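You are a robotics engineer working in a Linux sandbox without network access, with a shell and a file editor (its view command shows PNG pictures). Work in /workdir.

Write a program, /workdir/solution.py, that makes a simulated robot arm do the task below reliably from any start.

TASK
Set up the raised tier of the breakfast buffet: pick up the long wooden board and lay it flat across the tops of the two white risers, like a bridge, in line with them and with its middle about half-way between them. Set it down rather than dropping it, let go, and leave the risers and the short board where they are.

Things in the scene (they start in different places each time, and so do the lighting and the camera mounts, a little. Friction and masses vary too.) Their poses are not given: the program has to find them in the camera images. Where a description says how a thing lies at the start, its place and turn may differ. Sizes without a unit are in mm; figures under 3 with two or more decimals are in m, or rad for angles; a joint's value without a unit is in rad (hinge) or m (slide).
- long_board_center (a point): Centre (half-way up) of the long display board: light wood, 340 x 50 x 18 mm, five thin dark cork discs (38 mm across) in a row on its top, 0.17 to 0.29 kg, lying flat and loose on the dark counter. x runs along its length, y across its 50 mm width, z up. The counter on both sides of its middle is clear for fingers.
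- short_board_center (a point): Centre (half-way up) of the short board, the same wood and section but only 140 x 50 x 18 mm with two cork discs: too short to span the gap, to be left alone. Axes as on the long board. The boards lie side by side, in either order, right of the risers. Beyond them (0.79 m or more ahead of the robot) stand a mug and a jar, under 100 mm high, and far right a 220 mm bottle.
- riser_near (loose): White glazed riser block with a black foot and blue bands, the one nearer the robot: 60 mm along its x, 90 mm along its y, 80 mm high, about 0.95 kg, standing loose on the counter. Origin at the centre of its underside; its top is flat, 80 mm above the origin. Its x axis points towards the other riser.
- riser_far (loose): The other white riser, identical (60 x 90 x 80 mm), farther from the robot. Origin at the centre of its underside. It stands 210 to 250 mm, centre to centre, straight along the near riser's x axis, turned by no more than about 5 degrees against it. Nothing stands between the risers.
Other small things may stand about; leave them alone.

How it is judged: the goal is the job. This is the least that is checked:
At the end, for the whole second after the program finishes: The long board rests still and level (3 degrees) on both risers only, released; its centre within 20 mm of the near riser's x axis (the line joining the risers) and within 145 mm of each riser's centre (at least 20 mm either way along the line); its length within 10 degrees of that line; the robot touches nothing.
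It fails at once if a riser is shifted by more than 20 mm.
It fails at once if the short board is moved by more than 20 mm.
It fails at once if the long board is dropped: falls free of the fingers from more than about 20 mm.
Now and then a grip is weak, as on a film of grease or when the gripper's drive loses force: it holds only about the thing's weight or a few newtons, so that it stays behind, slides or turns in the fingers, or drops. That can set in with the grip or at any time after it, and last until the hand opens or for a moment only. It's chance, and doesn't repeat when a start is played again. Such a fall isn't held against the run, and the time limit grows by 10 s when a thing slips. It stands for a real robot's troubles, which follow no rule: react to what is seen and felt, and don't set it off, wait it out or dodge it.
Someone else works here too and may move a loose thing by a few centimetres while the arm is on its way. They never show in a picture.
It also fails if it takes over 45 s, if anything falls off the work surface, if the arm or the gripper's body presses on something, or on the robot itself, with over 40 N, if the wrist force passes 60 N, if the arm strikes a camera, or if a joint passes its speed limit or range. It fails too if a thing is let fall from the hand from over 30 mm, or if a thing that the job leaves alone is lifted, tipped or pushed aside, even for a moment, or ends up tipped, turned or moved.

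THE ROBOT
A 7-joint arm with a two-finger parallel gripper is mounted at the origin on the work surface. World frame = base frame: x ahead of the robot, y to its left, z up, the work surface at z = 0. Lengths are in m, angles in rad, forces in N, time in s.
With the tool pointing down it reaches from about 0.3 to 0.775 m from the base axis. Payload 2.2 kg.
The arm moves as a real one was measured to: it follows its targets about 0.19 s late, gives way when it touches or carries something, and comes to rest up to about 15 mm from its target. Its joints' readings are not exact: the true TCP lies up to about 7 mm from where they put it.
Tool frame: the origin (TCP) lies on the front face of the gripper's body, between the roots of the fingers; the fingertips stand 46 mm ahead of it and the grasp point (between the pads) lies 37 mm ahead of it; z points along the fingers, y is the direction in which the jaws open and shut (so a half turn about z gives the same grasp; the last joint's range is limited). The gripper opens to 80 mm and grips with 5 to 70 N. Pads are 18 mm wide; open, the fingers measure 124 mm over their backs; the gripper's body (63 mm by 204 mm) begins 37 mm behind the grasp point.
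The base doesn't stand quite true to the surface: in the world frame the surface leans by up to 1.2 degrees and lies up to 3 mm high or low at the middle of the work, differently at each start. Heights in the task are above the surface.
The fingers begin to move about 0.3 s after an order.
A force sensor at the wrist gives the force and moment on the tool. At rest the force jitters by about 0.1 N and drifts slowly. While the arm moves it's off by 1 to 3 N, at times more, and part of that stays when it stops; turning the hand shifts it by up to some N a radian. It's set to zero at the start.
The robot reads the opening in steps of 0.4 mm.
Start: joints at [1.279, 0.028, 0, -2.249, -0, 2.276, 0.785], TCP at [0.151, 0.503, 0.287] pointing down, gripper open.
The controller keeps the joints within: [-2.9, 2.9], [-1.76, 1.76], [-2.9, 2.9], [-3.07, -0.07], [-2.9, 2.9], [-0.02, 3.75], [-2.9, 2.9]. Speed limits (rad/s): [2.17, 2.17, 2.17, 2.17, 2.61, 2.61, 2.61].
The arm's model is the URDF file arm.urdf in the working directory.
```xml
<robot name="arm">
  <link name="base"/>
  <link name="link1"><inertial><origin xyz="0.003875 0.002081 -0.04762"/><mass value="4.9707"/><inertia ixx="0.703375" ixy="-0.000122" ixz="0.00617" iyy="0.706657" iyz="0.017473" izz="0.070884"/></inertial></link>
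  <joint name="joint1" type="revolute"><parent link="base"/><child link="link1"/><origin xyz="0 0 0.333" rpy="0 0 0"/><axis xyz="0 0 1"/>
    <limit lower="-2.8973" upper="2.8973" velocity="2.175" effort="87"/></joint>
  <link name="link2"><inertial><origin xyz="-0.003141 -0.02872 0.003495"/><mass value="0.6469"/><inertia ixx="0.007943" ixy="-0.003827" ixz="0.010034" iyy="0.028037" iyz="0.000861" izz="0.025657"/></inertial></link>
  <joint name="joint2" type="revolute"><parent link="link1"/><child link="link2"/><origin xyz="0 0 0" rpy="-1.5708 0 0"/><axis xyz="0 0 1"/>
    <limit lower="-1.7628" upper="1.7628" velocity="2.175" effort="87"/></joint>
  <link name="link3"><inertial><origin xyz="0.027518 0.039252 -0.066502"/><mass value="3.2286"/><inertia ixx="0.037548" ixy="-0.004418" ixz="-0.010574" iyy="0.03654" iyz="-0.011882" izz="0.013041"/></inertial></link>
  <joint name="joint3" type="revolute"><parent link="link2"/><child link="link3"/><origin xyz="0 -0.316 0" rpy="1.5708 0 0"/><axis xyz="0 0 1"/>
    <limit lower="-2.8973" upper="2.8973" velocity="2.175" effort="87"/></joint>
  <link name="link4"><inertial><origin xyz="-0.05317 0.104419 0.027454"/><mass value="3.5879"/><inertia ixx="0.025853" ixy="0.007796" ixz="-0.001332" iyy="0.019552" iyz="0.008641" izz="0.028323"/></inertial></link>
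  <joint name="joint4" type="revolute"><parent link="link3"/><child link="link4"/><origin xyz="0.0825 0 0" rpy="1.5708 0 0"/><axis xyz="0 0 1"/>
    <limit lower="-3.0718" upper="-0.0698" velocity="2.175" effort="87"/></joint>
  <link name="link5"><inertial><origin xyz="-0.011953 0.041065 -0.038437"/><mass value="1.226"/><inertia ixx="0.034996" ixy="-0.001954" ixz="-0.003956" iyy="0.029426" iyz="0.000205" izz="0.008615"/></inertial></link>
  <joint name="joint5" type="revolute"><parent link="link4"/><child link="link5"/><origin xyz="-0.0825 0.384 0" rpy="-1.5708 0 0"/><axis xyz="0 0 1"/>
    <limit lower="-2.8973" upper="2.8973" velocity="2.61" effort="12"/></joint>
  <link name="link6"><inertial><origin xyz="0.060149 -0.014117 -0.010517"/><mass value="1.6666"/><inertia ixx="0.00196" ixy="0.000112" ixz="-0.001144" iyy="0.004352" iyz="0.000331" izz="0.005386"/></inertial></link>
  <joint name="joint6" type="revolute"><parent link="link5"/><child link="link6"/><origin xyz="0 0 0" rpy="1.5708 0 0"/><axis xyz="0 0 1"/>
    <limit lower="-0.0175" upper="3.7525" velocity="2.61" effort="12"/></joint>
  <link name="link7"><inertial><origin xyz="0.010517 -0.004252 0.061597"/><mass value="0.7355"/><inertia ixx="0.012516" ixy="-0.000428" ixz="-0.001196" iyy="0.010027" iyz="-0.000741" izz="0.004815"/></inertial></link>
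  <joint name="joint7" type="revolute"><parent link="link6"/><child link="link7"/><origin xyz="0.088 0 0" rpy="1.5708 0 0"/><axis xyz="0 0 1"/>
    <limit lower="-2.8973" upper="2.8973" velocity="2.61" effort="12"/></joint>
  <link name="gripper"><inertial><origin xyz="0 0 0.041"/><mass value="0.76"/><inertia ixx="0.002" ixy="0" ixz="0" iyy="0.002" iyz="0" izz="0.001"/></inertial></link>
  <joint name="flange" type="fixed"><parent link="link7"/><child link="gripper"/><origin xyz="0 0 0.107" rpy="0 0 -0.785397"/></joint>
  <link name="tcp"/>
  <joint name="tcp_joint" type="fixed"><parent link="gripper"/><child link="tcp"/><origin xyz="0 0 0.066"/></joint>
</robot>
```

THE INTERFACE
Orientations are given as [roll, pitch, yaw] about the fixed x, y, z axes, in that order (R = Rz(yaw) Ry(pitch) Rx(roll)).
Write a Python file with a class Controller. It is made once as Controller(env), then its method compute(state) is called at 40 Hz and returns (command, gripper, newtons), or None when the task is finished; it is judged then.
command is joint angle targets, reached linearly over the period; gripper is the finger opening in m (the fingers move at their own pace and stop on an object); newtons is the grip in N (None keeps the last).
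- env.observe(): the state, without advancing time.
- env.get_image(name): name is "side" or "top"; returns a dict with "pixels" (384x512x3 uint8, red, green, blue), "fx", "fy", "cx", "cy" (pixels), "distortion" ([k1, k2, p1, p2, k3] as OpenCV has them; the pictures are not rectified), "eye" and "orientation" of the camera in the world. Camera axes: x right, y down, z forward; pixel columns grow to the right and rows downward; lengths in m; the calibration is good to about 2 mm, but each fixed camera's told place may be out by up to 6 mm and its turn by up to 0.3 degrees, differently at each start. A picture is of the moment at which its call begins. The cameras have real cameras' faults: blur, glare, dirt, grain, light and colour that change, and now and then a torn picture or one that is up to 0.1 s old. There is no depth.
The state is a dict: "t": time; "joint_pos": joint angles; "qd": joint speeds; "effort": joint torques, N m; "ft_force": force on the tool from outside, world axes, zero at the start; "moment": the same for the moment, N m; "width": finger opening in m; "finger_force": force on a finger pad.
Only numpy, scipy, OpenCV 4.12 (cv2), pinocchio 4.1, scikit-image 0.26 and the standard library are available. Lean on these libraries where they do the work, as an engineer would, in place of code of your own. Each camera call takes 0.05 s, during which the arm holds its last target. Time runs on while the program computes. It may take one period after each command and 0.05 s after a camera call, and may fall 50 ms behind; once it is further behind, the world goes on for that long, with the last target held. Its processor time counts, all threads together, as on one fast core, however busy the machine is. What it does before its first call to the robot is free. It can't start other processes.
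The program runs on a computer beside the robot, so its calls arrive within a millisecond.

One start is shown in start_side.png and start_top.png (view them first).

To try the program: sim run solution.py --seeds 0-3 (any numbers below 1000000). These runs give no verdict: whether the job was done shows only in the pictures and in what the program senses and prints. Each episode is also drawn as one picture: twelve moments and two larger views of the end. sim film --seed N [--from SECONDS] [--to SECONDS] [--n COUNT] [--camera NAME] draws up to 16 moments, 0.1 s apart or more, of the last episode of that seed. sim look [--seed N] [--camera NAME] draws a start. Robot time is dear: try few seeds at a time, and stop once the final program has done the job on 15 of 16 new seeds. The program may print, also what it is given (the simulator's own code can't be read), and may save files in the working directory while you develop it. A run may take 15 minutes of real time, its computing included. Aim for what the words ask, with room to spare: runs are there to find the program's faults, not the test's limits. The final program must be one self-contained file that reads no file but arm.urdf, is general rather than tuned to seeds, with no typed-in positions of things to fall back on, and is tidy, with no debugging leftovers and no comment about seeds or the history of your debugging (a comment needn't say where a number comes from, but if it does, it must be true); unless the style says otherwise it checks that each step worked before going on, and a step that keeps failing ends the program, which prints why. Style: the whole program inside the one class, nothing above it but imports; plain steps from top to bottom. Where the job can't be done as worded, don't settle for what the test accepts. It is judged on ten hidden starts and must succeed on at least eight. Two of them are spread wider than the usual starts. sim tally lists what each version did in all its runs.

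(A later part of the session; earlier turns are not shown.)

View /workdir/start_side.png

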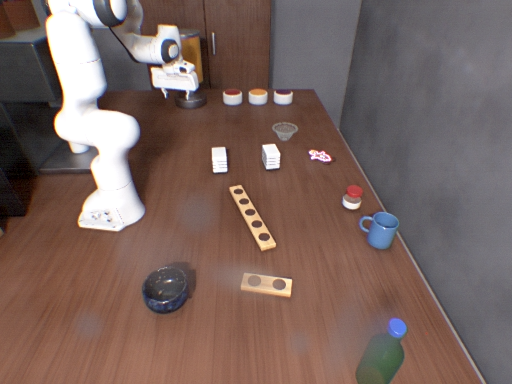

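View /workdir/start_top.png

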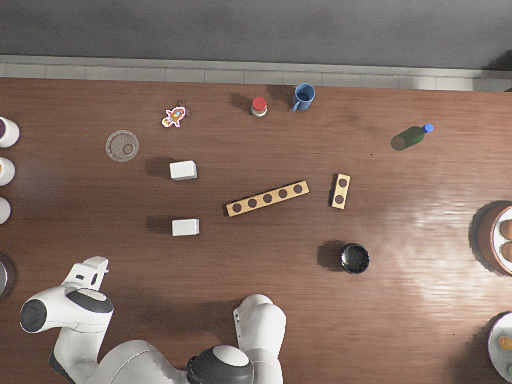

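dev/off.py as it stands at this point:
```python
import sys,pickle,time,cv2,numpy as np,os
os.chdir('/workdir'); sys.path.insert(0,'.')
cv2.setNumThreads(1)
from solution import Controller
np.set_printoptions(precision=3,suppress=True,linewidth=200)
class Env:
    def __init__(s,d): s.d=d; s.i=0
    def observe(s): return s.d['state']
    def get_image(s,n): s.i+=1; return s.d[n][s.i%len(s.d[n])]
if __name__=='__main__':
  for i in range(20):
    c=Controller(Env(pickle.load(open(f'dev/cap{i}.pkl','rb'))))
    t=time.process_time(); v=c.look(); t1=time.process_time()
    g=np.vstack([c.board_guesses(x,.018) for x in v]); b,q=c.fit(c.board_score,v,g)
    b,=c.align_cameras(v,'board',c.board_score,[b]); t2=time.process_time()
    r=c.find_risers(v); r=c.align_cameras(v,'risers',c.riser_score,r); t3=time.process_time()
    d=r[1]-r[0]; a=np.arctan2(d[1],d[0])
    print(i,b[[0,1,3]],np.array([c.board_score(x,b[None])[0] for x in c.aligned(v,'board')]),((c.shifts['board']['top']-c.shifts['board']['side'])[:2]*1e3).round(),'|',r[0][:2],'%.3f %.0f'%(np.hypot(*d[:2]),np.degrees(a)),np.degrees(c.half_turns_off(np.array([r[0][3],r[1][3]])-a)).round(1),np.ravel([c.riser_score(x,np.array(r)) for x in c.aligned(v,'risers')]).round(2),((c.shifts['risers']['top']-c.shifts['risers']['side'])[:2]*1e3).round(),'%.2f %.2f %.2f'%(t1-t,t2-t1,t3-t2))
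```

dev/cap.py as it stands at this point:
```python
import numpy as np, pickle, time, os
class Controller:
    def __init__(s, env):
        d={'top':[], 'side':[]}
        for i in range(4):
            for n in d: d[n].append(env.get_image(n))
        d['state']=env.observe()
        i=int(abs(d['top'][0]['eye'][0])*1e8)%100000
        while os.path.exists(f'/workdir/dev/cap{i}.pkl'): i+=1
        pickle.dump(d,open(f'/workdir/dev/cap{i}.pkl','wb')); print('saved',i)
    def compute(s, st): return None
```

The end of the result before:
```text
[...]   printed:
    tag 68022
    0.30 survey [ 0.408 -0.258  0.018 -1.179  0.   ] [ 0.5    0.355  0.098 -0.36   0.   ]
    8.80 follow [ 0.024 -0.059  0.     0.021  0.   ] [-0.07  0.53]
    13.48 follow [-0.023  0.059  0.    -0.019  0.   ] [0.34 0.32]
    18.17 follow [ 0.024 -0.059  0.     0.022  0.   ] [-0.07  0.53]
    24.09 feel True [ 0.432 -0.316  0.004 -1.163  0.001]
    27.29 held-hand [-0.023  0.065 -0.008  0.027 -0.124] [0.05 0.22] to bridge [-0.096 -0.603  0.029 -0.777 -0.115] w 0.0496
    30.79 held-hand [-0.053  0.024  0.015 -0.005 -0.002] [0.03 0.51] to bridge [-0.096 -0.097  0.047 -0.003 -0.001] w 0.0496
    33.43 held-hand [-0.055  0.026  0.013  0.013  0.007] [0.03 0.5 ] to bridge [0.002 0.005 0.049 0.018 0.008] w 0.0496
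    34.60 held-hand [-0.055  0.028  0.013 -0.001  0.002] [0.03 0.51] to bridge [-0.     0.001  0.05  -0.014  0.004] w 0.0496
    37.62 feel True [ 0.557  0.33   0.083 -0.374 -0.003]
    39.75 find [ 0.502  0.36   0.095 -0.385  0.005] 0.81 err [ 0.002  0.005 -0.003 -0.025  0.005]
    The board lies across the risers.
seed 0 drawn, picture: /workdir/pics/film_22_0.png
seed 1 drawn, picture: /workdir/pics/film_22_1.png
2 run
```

```bash
cd /workdir; cat > dev/vis.py <<'E'
import sys; sys.path.insert(0,'/workdir/dev')
from off import *
def views(c,l):
    c.env=Env(l); c.state=l['state']; c.goal=l['goal']; return c.look(len(l['top']))
if __name__=='__main__':
  d=pickle.load(open(f'dev/run{sys.argv[1]}.pkl','rb')); c=Controller(Env(d['looks'][0])); out=[]
  for k in map(int,sys.argv[2:]):
    l=d['looks'][k]; row=[]
    for v in views(c,l):
        s=l[v.name][0]; im=cv2.undistort(s['pixels'][...,::-1].copy(),v.matrix,s['distortion'])
        im=cv2.resize(im,None,fx=2.5,fy=2.5,interpolation=cv2.INTER_CUBIC)
        m=cv2.resize((v.clear<.5).astype(np.uint8),None,fx=2.5,fy=2.5)
        cv2.drawContours(im,cv2.findContours(m,cv2.RETR_LIST,cv2.CHAIN_APPROX_NONE)[0],-1,(0,255,0))
        im=im[200:720,300:1060].copy(); cv2.putText(im,'%d t=%.1f'%(k,l['state']['t']),(5,20),0,.7,(0,255,255),2); row.append(im)
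    out.append(np.hstack(row))
  cv2.imwrite('dev/z.png',np.vstack(out))
E
python3 dev/vis.py 68022 1 2 6; cp dev/z.png dev/z1.png;  python3 dev/vis.py 79540 2 3 6
cat > dev/tr.py <<'E'
import pickle,sys,numpy as np
np.set_printoptions(precision=1,suppress=True,linewidth=200,floatmode='fixed')
d=pickle.load(open(f'/workdir/dev/run{sys.argv[1]}.pkl','rb'))
a,b,n=float(sys.argv[2]),float(sys.argv[3]),int(sys.argv[4])
for l in [l for l in d['log'] if a<=l['t']<=b][::n]:
    print('%.2f'%l['t'],l['goal'][:3]*1e3,(l['hand']-l['goal'])*1e3,'F',l['ft_force'],'M',l['moment']*100,'w %.1f %.0f'%(l['width']*1e3,l['finger_force']),'qd %.3f'%abs(l['qd']).max(),'trim',(l['trim']*1e3).round().astype(int))
E
python3 dev/tr.py 79540 0 28 8; python3 -c "import matplotlib"
```

View /workdir/dev/z1.png

View /workdir/dev/z.png

```text
0.00 [151.2 503.2 242.2] [ 0.0  0.0  0.0  0.0 -0.0] F [0.0 0.0 0.0] M [-0.1 -0.1 -0.2] w 80.6 0 qd 0.003 trim [0 0 0 0 0 0 0]
1.21 [152.0 502.2 242.2] [-0.8  1.0 -0.0 -0.7 -0.0] F [-0.0 -0.0 -0.0] M [ 0.4 -0.4  0.3] w 80.6 0 qd 0.002 trim [0 0 0 0 0 0 0]
1.41 [156.0 496.7 242.2] [-4.2  6.3  0.0 -5.6 -0.0] F [ 0.1  0.4 -0.1] M [0.1 1.3 0.3] w 79.9 0 qd 0.013 trim [0 0 0 0 0 0 0]
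1.61 [165.5 483.9 242.2] [ -9.4  17.6  -0.1 -17.3   0.3] F [-0.3  1.2  0.5] M [3.8 2.1 0.0] w 79.9 0 qd 0.094 trim [-1 -3  1 -4  0  1 -4]
1.81 [181.7 462.1 242.1] [-14.7  29.7  -2.1 -23.8   7.0] F [-0.6  1.1 -0.7] M [5.6 2.2 0.3] w 79.9 0 qd 0.246 trim [ -3 -12   1 -14   0   3  -8]
2.01 [205.1 430.5 241.8] [-20.9  38.2  -2.5 -28.8  15.8] F [0.3 0.1 0.0] M [ 7.2  1.7 -0.2] w 79.9 0 qd 0.391 trim [ -5 -25   2 -28   0   9 -12]
2.21 [235.5 389.5 241.1] [-27.6  45.3  -1.0 -33.7  17.1] F [-2.2  0.3  0.2] M [ 6.7  2.4 -0.1] w 79.9 0 qd 0.550 trim [ -6 -36   4 -40   0  18 -14]
2.41 [271.8 340.5 239.9] [-34.3  51.2   0.1 -38.2  11.3] F [ 0.6  0.5 -0.4] M [4.9 1.7 0.1] w 79.9 0 qd 0.728 trim [ -8 -45   6 -50   0  25 -16]
2.61 [312.5 285.6 237.8] [-40.2  55.2   1.2 -41.5   4.4] F [-0.8 -0.1 -0.7] M [1.9 1.9 0.4] w 79.9 0 qd 0.897 trim [-10 -49   9 -50   1  28 -18]
2.81 [355.7 227.3 234.5] [-44.1  57.9   4.4 -43.2  -3.8] F [ 0.0  0.3 -0.4] M [ 0.7  3.4 -0.1] w 79.9 0 qd 1.026 trim [-12 -48  12 -49   1  28 -20]
3.01 [399.3 168.5 229.7] [-46.8  57.4   7.9 -42.9  -7.8] F [-2.4 -1.9  0.4] M [-0.8  2.0  0.6] w 79.9 0 qd 1.070 trim [-15 -42  14 -45   1  27 -22]
3.21 [441.1 112.1 223.3] [-51.6  52.4  12.5 -40.7 -10.5] F [-1.4 -1.2  0.1] M [-5.1  6.8  0.1] w 79.9 0 qd 1.019 trim [-18 -27  17 -34   2  25 -23]
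3.41 [479.3  60.5 215.2] [-52.6  47.6  16.1 -36.1  -7.2] F [-2.2 -0.8  0.9] M [-4.6  8.9  0.5] w 79.9 0 qd 0.880 trim [-21  -1  20 -13   2  20 -24]
3.61 [512.4  15.9 205.2] [-45.4  42.8  17.5 -29.5  -2.1] F [-1.1  0.8 -1.9] M [-4.1  5.2  0.2] w 79.9 0 qd 0.713 trim [-23  25  22   9   2  16 -24]
3.81 [539.4 -20.5 193.8] [-34.5  35.9  14.4 -22.4   0.3] F [-0.1 -0.5 -0.5] M [-4.1  2.8  0.6] w 79.9 0 qd 0.624 trim [-24  41  23  23   3  13 -23]
4.01 [559.9 -48.2 181.1] [-23.9  27.3   9.9 -16.1  -0.5] F [-0.8  0.8 -0.2] M [-4.9  1.1 -0.0] w 79.9 0 qd 0.535 trim [-23  46  23  31   3  11 -22]
4.21 [574.2 -67.5 167.7] [-14.8  18.7   7.5 -10.2  -2.1] F [ 0.0 -0.7  0.6] M [-4.7  1.0 -0.3] w 79.9 0 qd 0.406 trim [-21  43  22  32   3  10 -21]
4.41 [582.9 -79.3 154.2] [-7.5 11.5  7.5 -5.1 -2.9] F [-1.6  0.8  0.3] M [-5.0  1.8  0.6] w 79.9 0 qd 0.289 trim [-20  37  20  29   3  10 -19]
4.61 [587.2 -85.0 141.4] [-2.0  6.0  8.4 -1.1 -2.9] F [-0.8  0.2  0.2] M [-4.0  3.4 -0.1] w 79.9 0 qd 0.201 trim [-18  30  18  24   3  10 -18]
4.81 [588.3 -86.5 129.7] [ 1.5  2.2  8.5  1.8 -2.6] F [-1.3 -0.7 -0.1] M [-3.8  3.9  0.0] w 79.9 0 qd 0.134 trim [-17  24  17  19   3  12 -17]
5.01 [588.3 -86.5 108.2] [ 2.8  0.9 19.0  2.6 -2.2] F [-0.6 -0.5  0.3] M [-2.2  5.2 -0.2] w 79.9 0 qd 0.137 trim [-16  19  15  14   3  13 -17]
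5.21 [588.3 -86.5  83.0] [ 3.6  0.8 27.5  2.5 -1.5] F [-0.8 -0.9 -0.1] M [-2.0  4.8  1.0] w 79.9 0 qd 0.231 trim [-15  17  13   9   3  15 -16]
5.41 [588.3 -86.5  64.8] [ 2.7  1.0 20.1  2.4 -1.9] F [-1.8  1.0 -1.1] M [-2.3  5.2  0.1] w 79.9 0 qd 0.257 trim [-14  16  11   5   3  19 -16]
5.61 [588.3 -86.5  54.8] [ 0.3  1.2  7.6  2.0 -2.8] F [-1.1  0.5  0.0] M [-2.0  5.8  0.1] w 79.9 0 qd 0.165 trim [-13  14  10   2   3  20 -15]
5.81 [588.3 -86.5  50.7] [-1.2  1.1  0.5  1.5 -3.1] F [-0.9  0.2 -0.2] M [-1.9  5.8  0.3] w 79.9 0 qd 0.058 trim [-11  12   8   2   3  19 -15]
6.01 [588.3 -86.5  50.0] [-1.2  1.0 -0.9  1.3 -2.8] F [-1.3  0.2  0.2] M [-1.9  5.6  0.2] w 79.9 0 qd 0.006 trim [-10  11   6   3   3  18 -15]
6.21 [588.3 -86.5  50.0] [-0.3  0.9 -0.2  1.3 -2.4] F [-1.3 -0.1 -0.0] M [-2.1  5.5  0.2] w 79.9 0 qd 0.010 trim [ -9  10   4   3   3  18 -14]
6.77 [588.3 -86.6  46.3] [ 0.2  0.8  3.9  1.1 -2.0] F [-1.1 -0.0  0.0] M [-1.6  5.5  0.2] w 79.9 0 qd 0.002 trim [ -7  11   3   4   3  18 -14]
6.97 [588.3 -86.7  40.3] [-0.1  0.6  8.0  0.6 -1.8] F [-1.4 -0.1  0.3] M [-2.0  5.2  0.2] w 79.9 0 qd 0.046 trim [ -6  11   1   4   3  18 -13]
7.17 [588.3 -86.8  34.3] [-0.9  0.3  7.7 -0.3 -1.5] F [-1.1  0.7  1.1] M [-1.6  5.5 -0.2] w 79.9 0 qd 0.077 trim [ -5  14   0   6   3  19 -13]
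7.37 [588.3 -86.9  28.3] [-1.2  0.1  6.5 -0.9 -1.4] F [-1.0  0.2  0.1] M [-2.3  6.0  0.1] w 79.9 0 qd 0.083 trim [ -4  16  -1   7   3  19 -13]
7.57 [588.3 -87.0  22.3] [-0.8 -0.0  5.9 -1.3 -1.4] F [-1.0  0.3 -0.2] M [-2.1  4.7  0.5] w 79.9 0 qd 0.077 trim [ -2  16  -2   9   3  18 -13]
7.77 [588.3 -87.1  16.3] [-0.4 -0.1  5.9 -1.5 -1.3] F [-1.3  0.3  0.1] M [-1.5  4.5 -0.3] w 79.9 0 qd 0.071 trim [ -1  17  -3   9   3  18 -13]
7.97 [588.3 -87.2  10.3] [-0.1 -0.1  6.0 -1.8 -1.2] F [-1.3  0.1  0.2] M [-2.5  5.6  0.2] w 79.9 0 qd 0.071 trim [  0  17  -4  10   3  18 -13]
8.17 [588.3 -87.3   4.3] [-0.1 -0.1  6.1 -2.1 -1.1] F [-1.7  0.0  0.2] M [-1.7  5.0  0.3] w 79.9 0 qd 0.070 trim [  1  17  -5  10   3  18 -14]
8.37 [588.3 -87.4  -1.7] [-0.1 -0.1  6.1 -2.3 -1.0] F [-1.4 -0.6 -0.1] M [-2.2  5.5  0.5] w 79.9 0 qd 0.070 trim [  2  17  -5  10   3  18 -14]
8.57 [588.6 -87.6   3.8] [-0.0  0.0 -0.3  0.0 -0.0] F [-3.9  0.8  6.8] M [ 7.8 98.7 -4.1] w 79.9 3 qd 0.001 trim [  2  17  -5  10   3  19 -14]
8.77 [588.6 -87.6   5.5] [ 0.1 -0.0 -2.0 -0.0  0.0] F [-4.8  0.9  5.9] M [ 14.6 114.3  -5.7] w 79.9 3 qd 0.003 trim [  2  17  -5  10   3  18 -14]
8.97 [588.6 -87.6   5.5] [ 0.1 -0.0 -2.0 -0.0  0.0] F [-4.9  0.9  5.8] M [ 14.4 111.5  -6.0] w 79.9 3 qd 0.001 trim [  2  17  -5  10   3  18 -14]
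9.17 [588.6 -87.6   5.5] [-0.6 -0.2 -2.0 -0.3 -0.3] F [-11.2   1.4   9.8] M [ 28.2 270.0 -10.1] w 77.8 5 qd 0.047 trim [  2  17  -5  10   3  18 -14]
9.37 [588.6 -87.6   5.5] [ 0.6 -0.7 -1.2 -0.7  0.6] F [-0.8  0.0 -0.0] M [-1.3  4.6  0.4] w 59.5 0 qd 0.012 trim [  2  17  -5  10   3  18 -14]
9.57 [588.6 -87.6   5.5] [ 0.9 -0.8 -1.1 -0.7  0.8] F [-1.7  0.0  0.7] M [-2.3 27.0  2.4] w 49.6 50 qd 0.002 trim [  2  17  -5  10   3  18 -14]
9.77 [588.6 -87.6  24.7] [  0.9  -0.8 -20.3  -0.7   0.7] F [-2.3  0.2  0.3] M [-1.8 31.5  1.8] w 49.6 50 qd 0.002 trim [  2  15  -5   8   3  17 -14]
9.97 [588.6 -87.6  81.0] [  4.1  -1.3 -70.8  -0.7   2.6] F [-3.0  0.6 -5.9] M [-1.5  9.9  1.1] w 49.6 50 qd 0.183 trim [  3   8  -5   4   3  12 -14]
10.17 [588.6 -87.6 126.7] [ 11.7  -2.4 -71.9  -0.6   3.0] F [-2.0  1.9 -4.7] M [-0.9  5.6  0.1] w 49.6 50 qd 0.661 trim [  3 -19  -5 -10   4  -6 -14]
10.37 [588.6 -87.6 133.5] [ 14.5  -2.9 -12.1  -0.6   3.5] F [-0.1 -1.4 -1.8] M [-0.6 -1.7 -0.2] w 49.6 50 qd 0.566 trim [  4 -44  -6 -30   4 -17 -14]
10.57 [588.6 -87.6 133.5] [ 5.0 -1.4 13.3 -0.6  3.9] F [-1.1 -0.5 -1.1] M [-1.6  3.2  0.1] w 49.6 50 qd 0.198 trim [  4 -46  -6 -40   4 -15 -14]
10.77 [588.6 -87.6 133.5] [-6.1  0.2  6.0 -0.6 -1.4] F [-2.1 -0.3 -2.6] M [-0.2 10.0  0.6] w 49.6 50 qd 0.091 trim [  5 -36  -6 -37   4 -11 -14]
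10.97 [588.6 -87.6 133.5] [-9.5  0.7  2.9 -0.6 -3.3] F [-1.1  0.2 -2.8] M [-1.2  1.4  1.2] w 49.6 50 qd 0.003 trim [  6 -27  -6 -27   4  -7 -13]
11.17 [588.6 -87.6 133.5] [-9.5  0.9  2.6 -0.3 -3.4] F [-1.5  0.2 -2.8] M [-1.9  1.9  0.3] w 49.6 50 qd 0.006 trim [  6 -17  -6 -17   4  -3 -13]
11.67 [588.6 -87.6 133.5] [-7.0  1.0  1.0  0.5 -3.4] F [-1.3 -0.2 -2.6] M [-1.0  2.7  0.6] w 49.6 50 qd 0.011 trim [  7  -9  -7  -7   4   2 -13]
11.87 [588.2 -86.0 133.5] [-5.9 -0.7  0.9  9.6 -3.2] F [-1.7 -0.2 -2.6] M [-1.0  4.1 -0.1] w 49.6 50 qd 0.020 trim [  7  -4  -7  -1   4   6 -13]
12.07 [586.3 -79.4 133.5] [-2.3 -6.7  0.9 49.4 -2.3] F [-0.9 -0.4 -2.8] M [-3.0  3.2  1.6] w 49.6 50 qd 0.028 trim [  8   1  -7   4   4   9 -11]
12.27 [582.5 -65.7 133.5] [  3.0 -15.6   0.4 100.3  -1.2] F [-1.5 -0.2 -3.0] M [-5.7  5.2  1.4] w 49.6 50 qd 0.356 trim [ 9  2 -7  5  4 12 -2]
12.47 [576.7 -44.6 133.5] [ 10.8 -23.3   0.0 142.8  -0.5] F [-1.5  1.0 -2.1] M [-5.6  1.3  1.3] w 49.6 50 qd 0.672 trim [10  0 -8  0  4 16  7]
12.67 [569.0 -16.9 133.5] [ 16.8 -28.7  -4.4 179.0  -0.1] F [-1.4 -0.9 -3.1] M [-4.0 -0.8  1.0] w 49.6 50 qd 0.945 trim [ 11 -10  -8 -13   4  20  15]
12.87 [560.0  15.6 133.5] [ 18.0 -32.3  -7.9 205.0   0.7] F [-0.4 -0.3 -3.2] M [-2.6 -2.3  0.2] w 49.6 50 qd 1.166 trim [ 11 -24  -8 -28   4  21  22]
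13.07 [550.3  50.4 133.5] [ 15.6 -34.0  -5.5 216.9   1.4] F [ 1.4  0.5 -3.0] M [-0.1 -3.0  0.2] w 49.6 50 qd 1.315 trim [ 11 -37  -8 -40   4  22  27]
13.27 [540.7  84.9 133.5] [ 11.6 -33.6  -1.6 212.4   1.0] F [-0.2  1.1 -3.0] M [-0.5 -3.2 -0.7] w 49.6 50 qd 1.363 trim [ 11 -44  -8 -46   4  23  32]
13.47 [532.0 116.4 133.5] [  7.5 -31.2   0.4 191.6   0.6] F [ 0.4 -0.1 -1.6] M [-0.6 -4.1 -2.0] w 49.6 50 qd 1.306 trim [ 11 -44  -9 -47   4  23  35]
13.67 [524.7 142.6 133.5] [  4.4 -26.5   0.8 156.5   0.6] F [ 2.0 -1.2 -2.8] M [ 1.2 -5.5 -2.0] w 49.6 50 qd 1.149 trim [ 11 -42  -9 -44   4  23  37]
13.87 [519.4 161.9 133.5] [  2.4 -20.0   0.7 111.8   0.8] F [ 1.1 -1.6 -2.6] M [ 0.7 -6.3 -2.1] w 49.6 50 qd 0.908 trim [ 11 -38  -9 -40   4  22  38]
14.07 [516.1 173.7 133.5] [  0.2 -12.8   0.8  63.7   0.4] F [ 2.4 -0.6 -1.9] M [-0.0 -7.6 -3.0] w 49.6 50 qd 0.622 trim [ 11 -35  -9 -35   4  22  37]
14.27 [514.7 178.7 133.5] [-2.0 -6.4  0.8 20.5  0.1] F [ 1.9 -2.7 -3.0] M [-0.9 -8.0 -3.4] w 49.6 50 qd 0.335 trim [ 11 -31 -10 -30   4  21  34]
14.47 [514.5 179.6 133.5] [-3.3 -2.5  0.8 -7.3 -0.3] F [ 2.4 -2.1 -2.5] M [-2.3 -8.8 -3.3] w 49.6 50 qd 0.101 trim [ 12 -27 -10 -25   4  20  30]
14.67 [514.5 179.6 133.5] [ -3.4  -2.0   0.9 -13.4  -0.6] F [ 2.3 -2.5 -2.7] M [ -4.8 -10.5  -3.3] w 49.6 50 qd 0.004 trim [ 12 -23 -10 -19   4  18  25]
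14.87 [514.5 179.6 133.5] [ -3.3  -1.9   0.9 -13.5  -1.0] F [ 2.0 -2.2 -3.1] M [-6.3 -8.8 -2.6] w 49.6 50 qd 0.002 trim [ 13 -18 -10 -13   4  16  20]
15.07 [514.5 179.6 133.5] [ -2.6  -1.4   1.6 -12.8  -2.6] F [ 2.1 -2.1 -2.7] M [-5.3 -8.9 -2.7] w 49.6 50 qd 0.010 trim [ 14 -14 -11  -8   4  15  15]
15.27 [514.5 179.6 133.5] [ -2.0  -0.5   2.3 -11.8  -4.4] F [ 2.3 -2.3 -2.8] M [-4.7 -8.5 -1.9] w 49.6 50 qd 0.008 trim [ 14  -9 -11  -4   4  13  11]
15.47 [514.5 179.6 133.5] [ -1.6  -0.0   2.6 -11.1  -5.3] F [ 2.3 -2.4 -2.9] M [-5.1 -7.9 -2.3] w 49.6 50 qd 0.004 trim [ 14  -5 -11   0   3  11   6]
16.06 [514.0 184.3 133.6] [ -0.5  -4.4   1.7 -10.0  -4.6] F [ 2.5 -2.4 -2.9] M [-6.0 -8.4 -3.5] w 49.6 50 qd 0.004 trim [ 14  -2 -11   3   3  10   1]
16.26 [511.4 207.3 134.0] [  2.1 -23.5   1.0   1.0  -5.5] F [ 2.6 -3.2 -3.1] M [-14.2  -9.2  -2.5] w 49.6 50 qd 0.086 trim [ 14   1 -11   6   3   8  -3]
16.46 [507.3 244.9 134.7] [  4.9 -41.0   0.4  19.6 -10.7] F [ 1.7 -3.9 -2.1] M [-18.4  -9.3  -2.2] w 49.6 50 qd 0.273 trim [ 16   3 -12   9   3   4   2]
16.66 [503.3 281.4 135.4] [  4.8 -38.2  -0.0  22.3 -19.4] F [ 2.0 -2.1 -2.2] M [-7.4 -8.7 -2.9] w 49.6 50 qd 0.409 trim [ 18   6 -12  15   3  -6  10]
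16.86 [501.0 301.9 135.8] [  0.5 -18.5  -0.4  17.4 -14.8] F [ 2.8 -2.2 -2.4] M [ 2.5 -5.0 -2.6] w 49.6 50 qd 0.324 trim [ 18   9 -12  22   3 -17  15]
17.06 [500.7 305.1 135.9] [-1.6  1.0 -0.8  9.2 -8.1] F [ 2.3 -1.8 -2.2] M [ 6.8 -5.9 -2.6] w 49.6 50 qd 0.150 trim [ 15  11 -12  26   3 -25  17]
17.26 [500.7 305.1 135.9] [ 0.9  3.2 -1.8  1.7 -3.8] F [ 2.3 -2.1 -2.7] M [ -2.9 -10.5  -2.3] w 49.6 50 qd 0.039 trim [ 13   9 -12  26   3 -28  16]
17.46 [500.7 305.1 135.9] [ 2.7  0.3 -1.9 -3.3 -2.1] F [ 2.2 -2.3 -3.0] M [ -7.5 -10.8  -2.5] w 49.6 50 qd 0.011 trim [ 10   5 -10  22   3 -30  16]
17.66 [500.7 305.1 135.9] [ 2.6  0.1 -2.0 -3.5 -1.0] F [ 2.0 -2.1 -2.9] M [-4.1 -8.9 -2.0] w 49.6 50 qd 0.004 trim [  8   2  -7  19   3 -30  15]
17.86 [500.7 305.1 135.9] [ 2.5  0.0 -2.0 -3.6 -0.6] F [ 2.3 -2.1 -3.2] M [-4.7 -9.6 -3.2] w 49.6 50 qd 0.003 trim [  6  -2  -4  15   3 -30  14]
18.06 [500.7 305.1 135.9] [ 2.5  0.0 -2.1 -3.6 -0.4] F [ 2.2 -2.3 -3.2] M [-4.8 -9.8 -2.1] w 49.6 50 qd 0.001 trim [  3  -6  -1  12   3 -30  13]
18.68 [501.4 300.6 137.9] [  1.8   4.5  -4.1 -21.9  -0.4] F [ 2.0 -2.1 -2.8] M [-3.7 -9.9 -2.9] w 49.6 50 qd 0.001 trim [  1  -9   2   8   3 -30  12]
18.88 [501.8 297.8 139.1] [  1.6   6.6  -5.1 -29.7   0.4] F [ 2.4 -1.7 -2.8] M [-2.4 -8.4 -3.1] w 49.6 50 qd 0.084 trim [ -3 -15   5   4   3 -30   7]
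19.08 [501.8 297.8 139.1] [  3.3   3.7  -2.9 -19.7   0.3] F [ 1.9 -2.2 -3.3] M [ -4.3 -11.1  -2.6] w 49.6 50 qd 0.068 trim [ -7 -22   9  -4   3 -29  -4]
19.28 [501.8 297.8 139.1] [  4.2   2.2  -0.6 -11.3  -0.4] F [ 1.9 -2.0 -2.9] M [ -4.2 -11.4  -2.2] w 49.6 50 qd 0.045 trim [-11 -28  12 -11   3 -27 -10]
19.48 [501.8 297.8 139.1] [ 3.1  1.7  0.0 -4.9  0.4] F [ 2.0 -2.0 -3.3] M [ -3.5 -10.9  -2.6] w 49.6 50 qd 0.030 trim [-13 -32  14 -18   3 -24 -13]
19.68 [501.8 297.8 139.1] [ 1.1  0.9 -0.0 -1.4  2.6] F [ 2.1 -1.7 -3.0] M [ -3.1 -10.1  -2.4] w 49.6 50 qd 0.028 trim [-14 -35  15 -22   3 -21 -14]
20.31 [501.8 297.5 139.3] [-0.7  0.0  0.2 -2.1  4.3] F [ 2.2 -1.7 -2.8] M [ -3.2 -11.0  -2.7] w 49.6 50 qd 0.001 trim [-14 -35  15 -24   3 -19 -15]
20.51 [501.9 292.8 141.6] [ -0.7   4.4  -2.0 -36.9   4.3] F [ 2.2 -1.8 -3.0] M [ -0.8 -11.2  -3.7] w 49.6 50 qd 0.123 trim [-15 -35  15 -25   3 -16 -14]
20.71 [501.9 291.7 142.2] [ -0.1   2.0  -1.2 -15.4   3.8] F [ 2.4 -1.9 -3.6] M [ -3.1 -11.4  -1.1] w 49.6 50 qd 0.157 trim [-15 -36  15 -26   3 -13 -14]
20.91 [501.9 291.7 142.2] [ 0.2 -0.9  0.4 -3.1  2.8] F [ 2.2 -2.1 -3.1] M [ -4.8 -10.8  -2.0] w 49.6 50 qd 0.039 trim [-15 -37  15 -28   3 -11 -17]
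21.52 [501.9 291.7 140.5] [-0.9 -0.5  2.2  2.2  3.4] F [ 2.3 -1.6 -2.8] M [ -3.3 -10.6  -2.1] w 49.6 50 qd 0.003 trim [-14 -36  15 -28   3 -10 -16]
21.73 [501.9 291.7 126.6] [-1.6 -1.0 15.4  2.2  5.1] F [ 2.5 -1.7 -2.1] M [ -1.6 -13.6  -2.3] w 49.6 50 qd 0.032 trim [-14 -35  14 -27   3  -7 -15]
21.93 [501.9 291.7 114.1] [-5.3 -3.1 21.8  2.2 12.7] F [ 2.3 -1.4 -1.3] M [-3.2 -9.9 -2.2] w 49.6 50 qd 0.131 trim [-13 -28  14 -24   3   1 -14]
22.12 [501.9 291.7 113.2] [-5.7 -3.4  9.2  2.1 11.1] F [ 2.2 -2.5 -2.8] M [ -2.0 -12.1  -2.6] w 49.6 50 qd 0.144 trim [-12 -15  13 -19   3  13 -13]
22.32 [501.9 291.7 113.2] [-5.2 -3.0  0.3  2.2  8.9] F [ 2.4 -1.6 -3.1] M [ -3.1 -11.1  -2.4] w 49.6 50 qd 0.064 trim [-12  -8  13 -13   3  18 -12]
22.52 [501.9 291.7 113.2] [-4.4 -2.6 -1.0  2.1  5.2] F [ 2.1 -1.8 -2.8] M [ -3.1 -10.3  -2.3] w 49.6 50 qd 0.019 trim [-11  -5  12  -7   3  19 -11]
22.73 [501.9 291.7 113.2] [-3.3 -1.9 -0.0  2.1  2.0] F [ 2.0 -2.2 -2.8] M [ -3.3 -10.4  -2.1] w 49.6 50 qd 0.019 trim [-11  -2  11  -1   3  17 -10]
22.93 [501.9 291.7 113.2] [-1.9 -1.1  0.9  2.2 -0.6] F [ 2.2 -1.6 -2.3] M [-3.6 -9.6 -1.7] w 49.6 50 qd 0.021 trim [-10   1  11   3   3  16  -9]
23.12 [501.9 291.7 108.7] [-0.9 -0.6  5.1  2.1 -1.4] F [ 2.0 -2.0 -2.2] M [ -3.8 -10.2  -2.4] w 49.6 50 qd 0.019 trim [-9  3 10  6  3 15 -8]
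23.32 [501.9 291.7 102.7] [-0.7 -0.4  7.5  2.1 -0.3] F [ 2.1 -1.7 -2.5] M [-3.0 -9.5 -2.5] w 49.6 50 qd 0.063 trim [-9  5 10  7  3 15 -7]
23.52 [501.9 291.7  96.7] [-0.6 -0.4  6.7  2.2  0.4] F [ 2.3 -1.4 -3.2] M [ -3.5 -10.3  -1.7] w 49.6 50 qd 0.077 trim [-8  7  9  9  3 15 -7]
23.73 [501.9 291.7  90.7] [-0.4 -0.2  5.7  2.1  0.9] F [ 2.0 -2.0 -2.4] M [ -3.5 -10.1  -2.5] w 49.6 50 qd 0.073 trim [-8  7  9  9  3 15 -6]
23.93 [501.9 291.7  84.8] [-0.1 -0.0  5.6  2.1  0.7] F [ 2.6 -2.3 -3.0] M [ -3.1 -10.9  -2.1] w 49.6 50 qd 0.062 trim [-7  7  8  9  3 15 -5]
24.12 [501.9 291.7  78.8] [ 1.0  0.5  9.9  2.1 -2.2] F [ 1.4 -2.6  1.8] M [-24.9  11.4  -4.2] w 49.6 50 qd 0.014 trim [-7  7  8  9  3 16 -4]
24.32 [503.1 292.4  88.6] [ 0.1  0.0 -0.0  0.0 -0.5] F [ 0.5 -3.1  5.9] M [-46.9  33.3  -5.1] w 49.6 50 qd 0.014 trim [-7  7  8  9  3 16 -4]
24.52 [503.1 292.4  88.6] [ 0.7  0.4  0.2  0.0 -1.6] F [ 2.0 -2.1 -1.6] M [-9.8  4.0 -1.9] w 49.6 50 qd 0.001 trim [-7  7  8  9  3 16 -4]
24.73 [503.1 292.4  88.6] [ 2.1  1.2  1.4 -0.0 -4.8] F [ 1.2 -1.8  0.1] M [-4.1 -7.0 -2.5] w 60.5 0 qd 0.032 trim [-7  7  8  9  3 16 -4]
24.93 [503.1 292.4  88.6] [ 3.3  1.9  2.5 -0.0 -7.4] F [ 2.0 -1.8  0.0] M [-4.5 -6.6 -2.6] w 78.5 0 qd 0.002 trim [-7  7  8  9  3 16 -4]
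25.12 [503.1 292.4  88.7] [ 3.3  1.9  2.4 -0.0 -7.5] F [ 2.1 -2.1  0.0] M [-5.5 -6.4 -2.5] w 79.9 0 qd 0.002 trim [-7  7  8  9  3 16 -4]
25.32 [503.1 292.4 112.0] [  3.4   2.0 -20.9  -0.0  -8.4] F [ 1.8 -1.9 -0.1] M [-6.2 -4.0 -2.2] w 79.9 0 qd 0.009 trim [-7  7  8  6  3 15 -4]
25.52 [503.1 292.4 170.2] [  7.2   4.2 -67.7  -0.1 -19.1] F [ 3.0 -2.9 -2.9] M [-5.2 -5.1 -2.6] w 79.9 0 qd 0.351 trim [-6  1  8  1  3  9 -3]
25.73 [503.1 292.4 199.6] [ 10.1   5.8 -45.3   0.1 -13.4] F [ 0.6 -1.6  0.0] M [-3.4 -9.7 -1.9] w 79.9 0 qd 0.694 trim [ -6 -19   7  -9   2  -8  -3]
25.93 [503.1 292.4 200.0] [  7.1   4.1   5.4   0.0 -18.6] F [ 2.0 -2.1  1.8] M [-6.3 -5.1 -2.7] w 79.9 0 qd 0.291 trim [ -6 -23   7 -12   2 -11  -3]
Traceback (most recent call last):
  File "<string>", line 1, in <module>
    import matplotlib
ModuleNotFoundError: No module named 'matplotlib'
```

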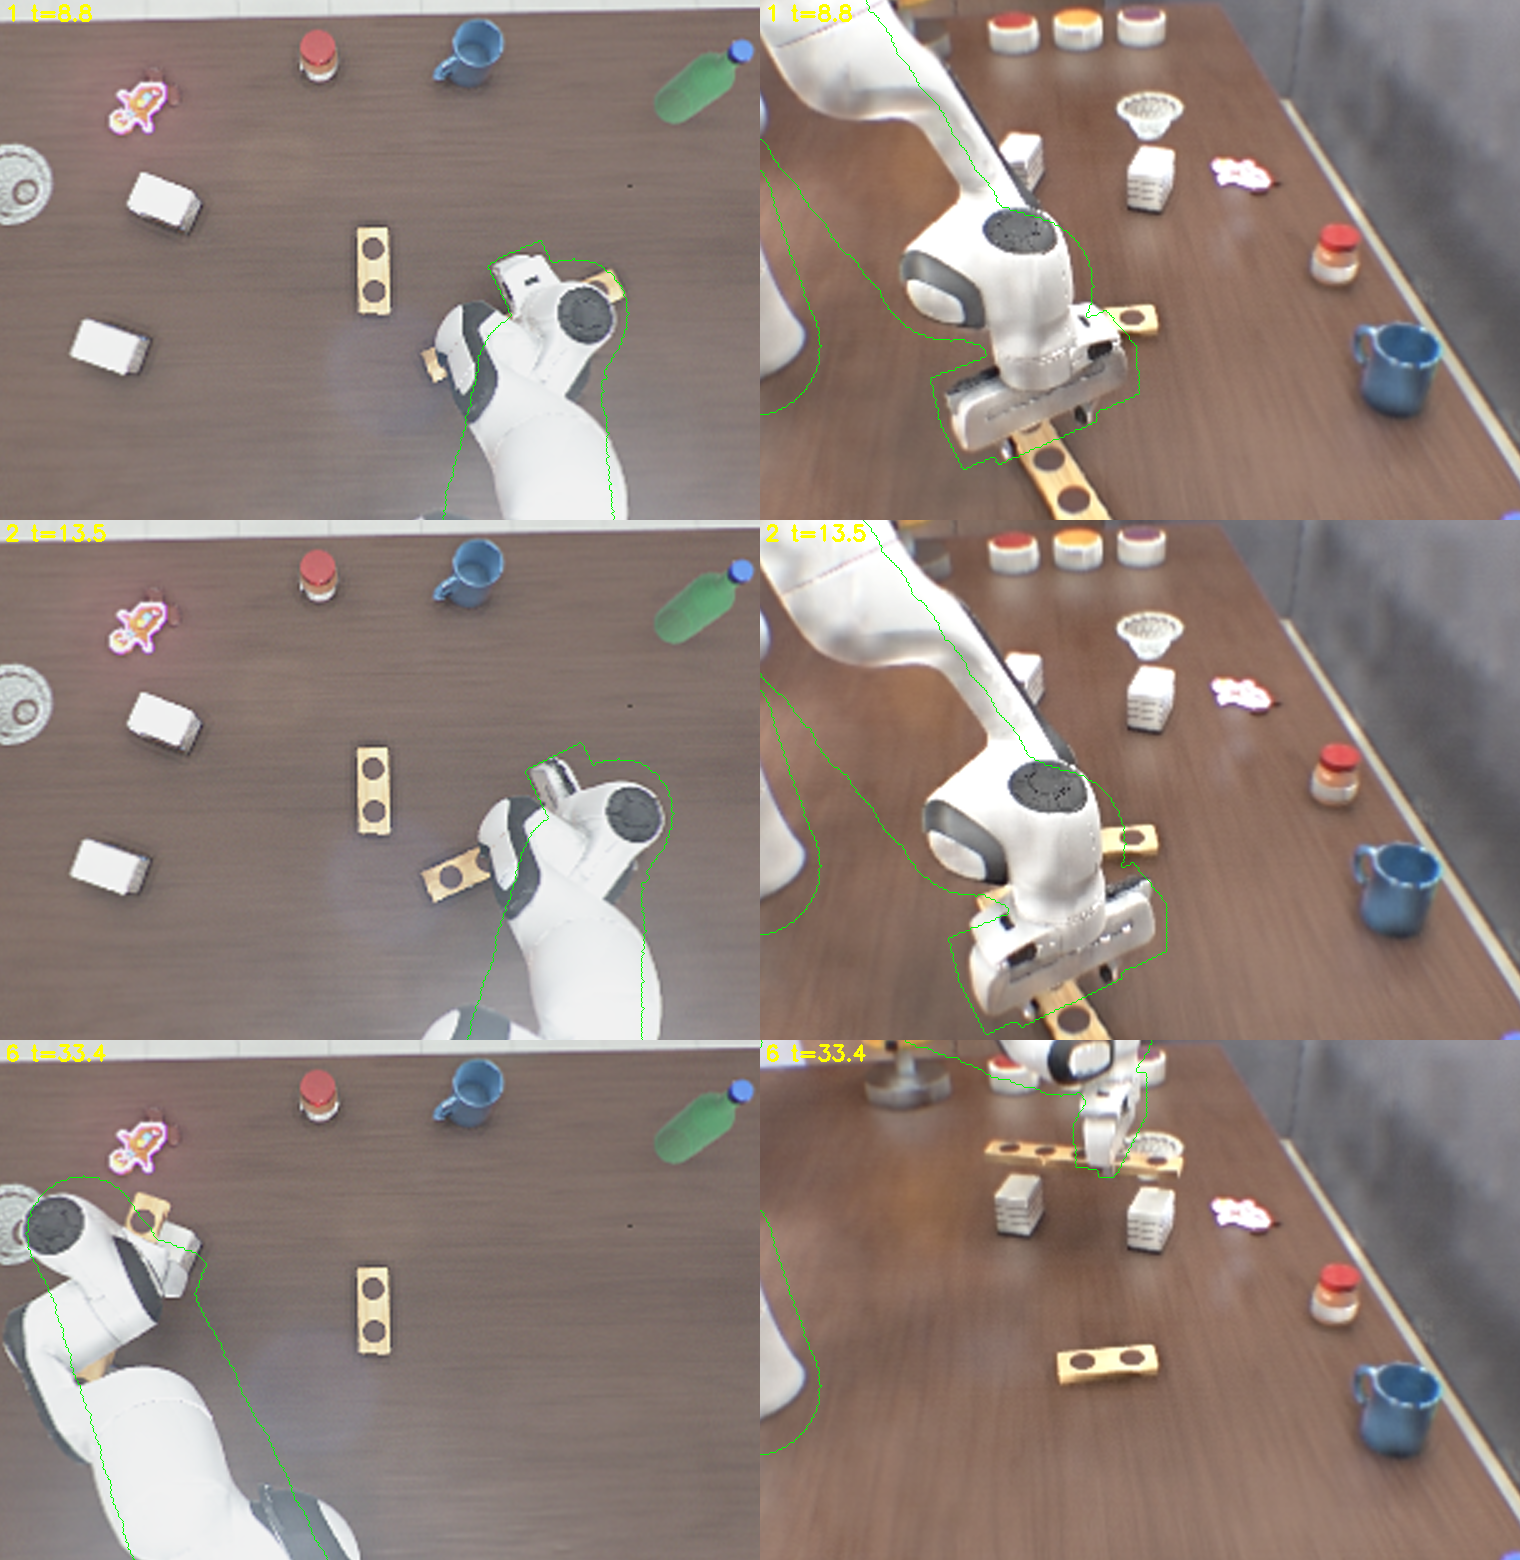

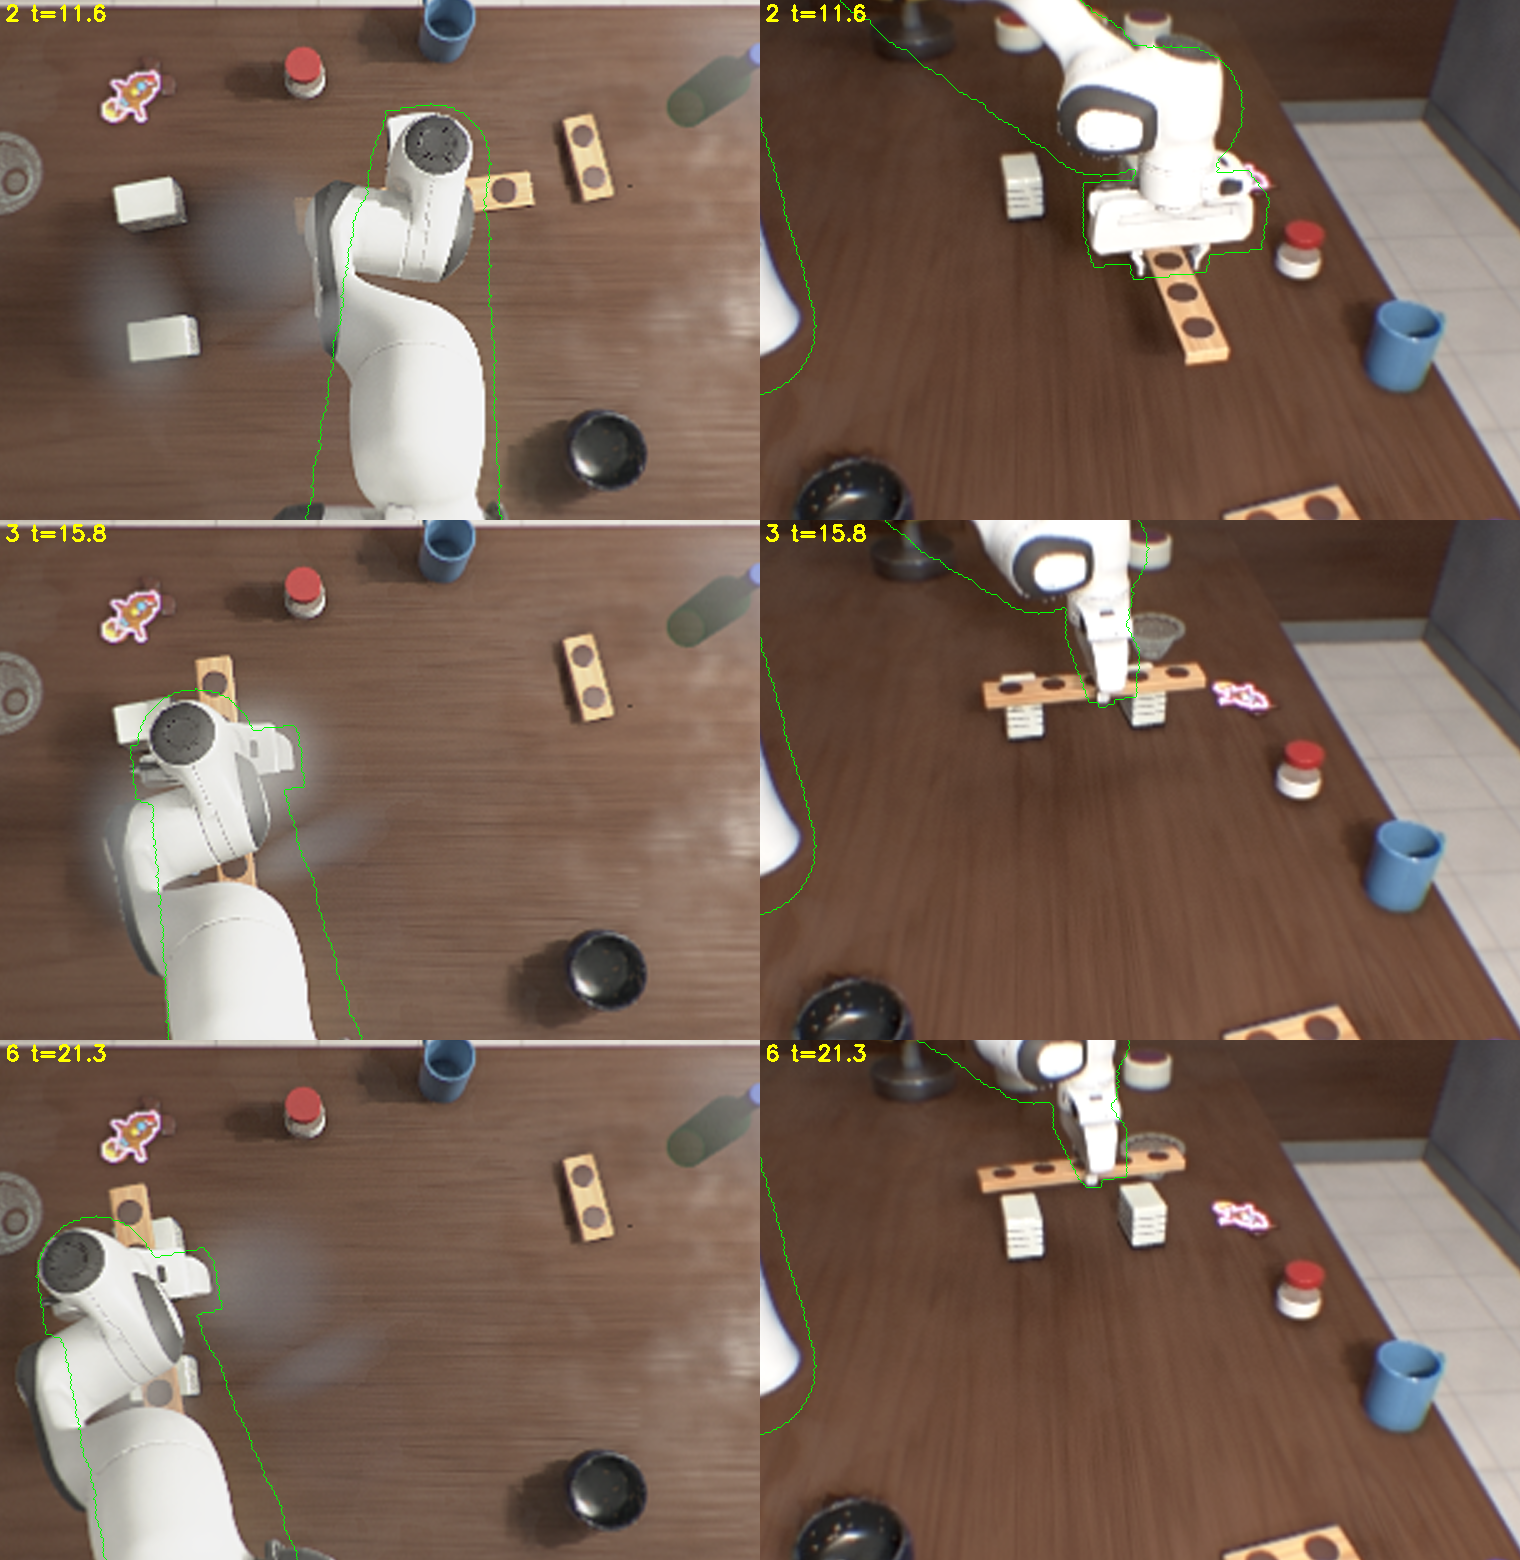

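```bash
cd /workdir; cat > dev/id.py <<'E'
import pickle,sys,numpy as np
np.set_printoptions(precision=3,suppress=True,linewidth=200)
for tag in sys.argv[1:]:
  L=pickle.load(open(f'/workdir/dev/run{tag}.pkl','rb'))['log']
  t=np.array([l['t'] for l in L]);q=np.array([l['joint_pos'] for l in L]);c=np.array([l['cmd'] for l in L]);v=np.array([l['qd'] for l in L])
  print(tag)
  for j in range(7):
    best=None
    for d in (0,.025,.05,.075,.1,.125):
        m=abs(v[:,j])>.02
        if m.sum()<10: continue
        e=np.interp(t-d,t,c[:,j])-q[:,j]
        A=np.c_[v[:,j],np.sign(v[:,j]),np.gradient(v[:,j],t),t*0+1][m]
        x=np.linalg.lstsq(A,e[m],rcond=None)[0]; r=(A@x-e[m]).std()
        if best is None or r<best[0]: best=(r,d,x,m.sum())
    e=(c-q)[abs(v).max(1)<.006,j]
    print(j+1,best,'rest',e.min().round(3),e.max().round(3))
E
python3 dev/id.py 79540 68022
```

```text
79540
1 (np.float64(0.0037740374781284397), 0.05, array([ 0.159,  0.011,  0.008, -0.001]), np.int64(292)) rest -0.017 0.025
2 (np.float64(0.007982473512321462), 0.125, array([ 0.131,  0.018,  0.009, -0.011]), np.int64(462)) rest -0.047 0.036
3 (np.float64(0.0003199170891987227), 0.125, array([0.135, 0.013, 0.009, 0.009]), np.int64(10)) rest -0.012 0.015
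4 (np.float64(0.009787809218742153), 0.125, array([ 0.145,  0.015,  0.006, -0.012]), np.int64(379)) rest -0.029 0.016
5 None rest -0.0 0.004
6 (np.float64(0.005915549474477144), 0.075, array([ 0.111,  0.022,  0.01 , -0.002]), np.int64(398)) rest -0.031 0.031
7 (np.float64(0.0022612685963154843), 0.075, array([0.138, 0.015, 0.006, 0.002]), np.int64(323)) rest -0.031 0.014
68022
1 (np.float64(0.004274647550898202), 0.125, array([ 0.091,  0.008, -0.002, -0.003]), np.int64(529)) rest -0.018 0.013
2 (np.float64(0.007888903538312779), 0.125, array([ 0.148,  0.017,  0.008, -0.008]), np.int64(807)) rest -0.046 0.02
3 (np.float64(0.0008167956309315869), 0.125, array([ 0.21 ,  0.008,  0.028, -0.007]), np.int64(23)) rest -0.015 0.015
4 (np.float64(0.008118269069725579), 0.125, array([ 0.148,  0.016,  0.004, -0.01 ]), np.int64(770)) rest -0.032 0.017
5 None rest -0.0 0.005
6 (np.float64(0.005366017738628887), 0.125, array([ 0.068,  0.024,  0.005, -0.003]), np.int64(661)) rest -0.038 0.024
7 (np.float64(0.003654381725078332), 0.1, array([ 0.119,  0.012,  0.001, -0.002]), np.int64(731)) rest -0.034 0.022
```

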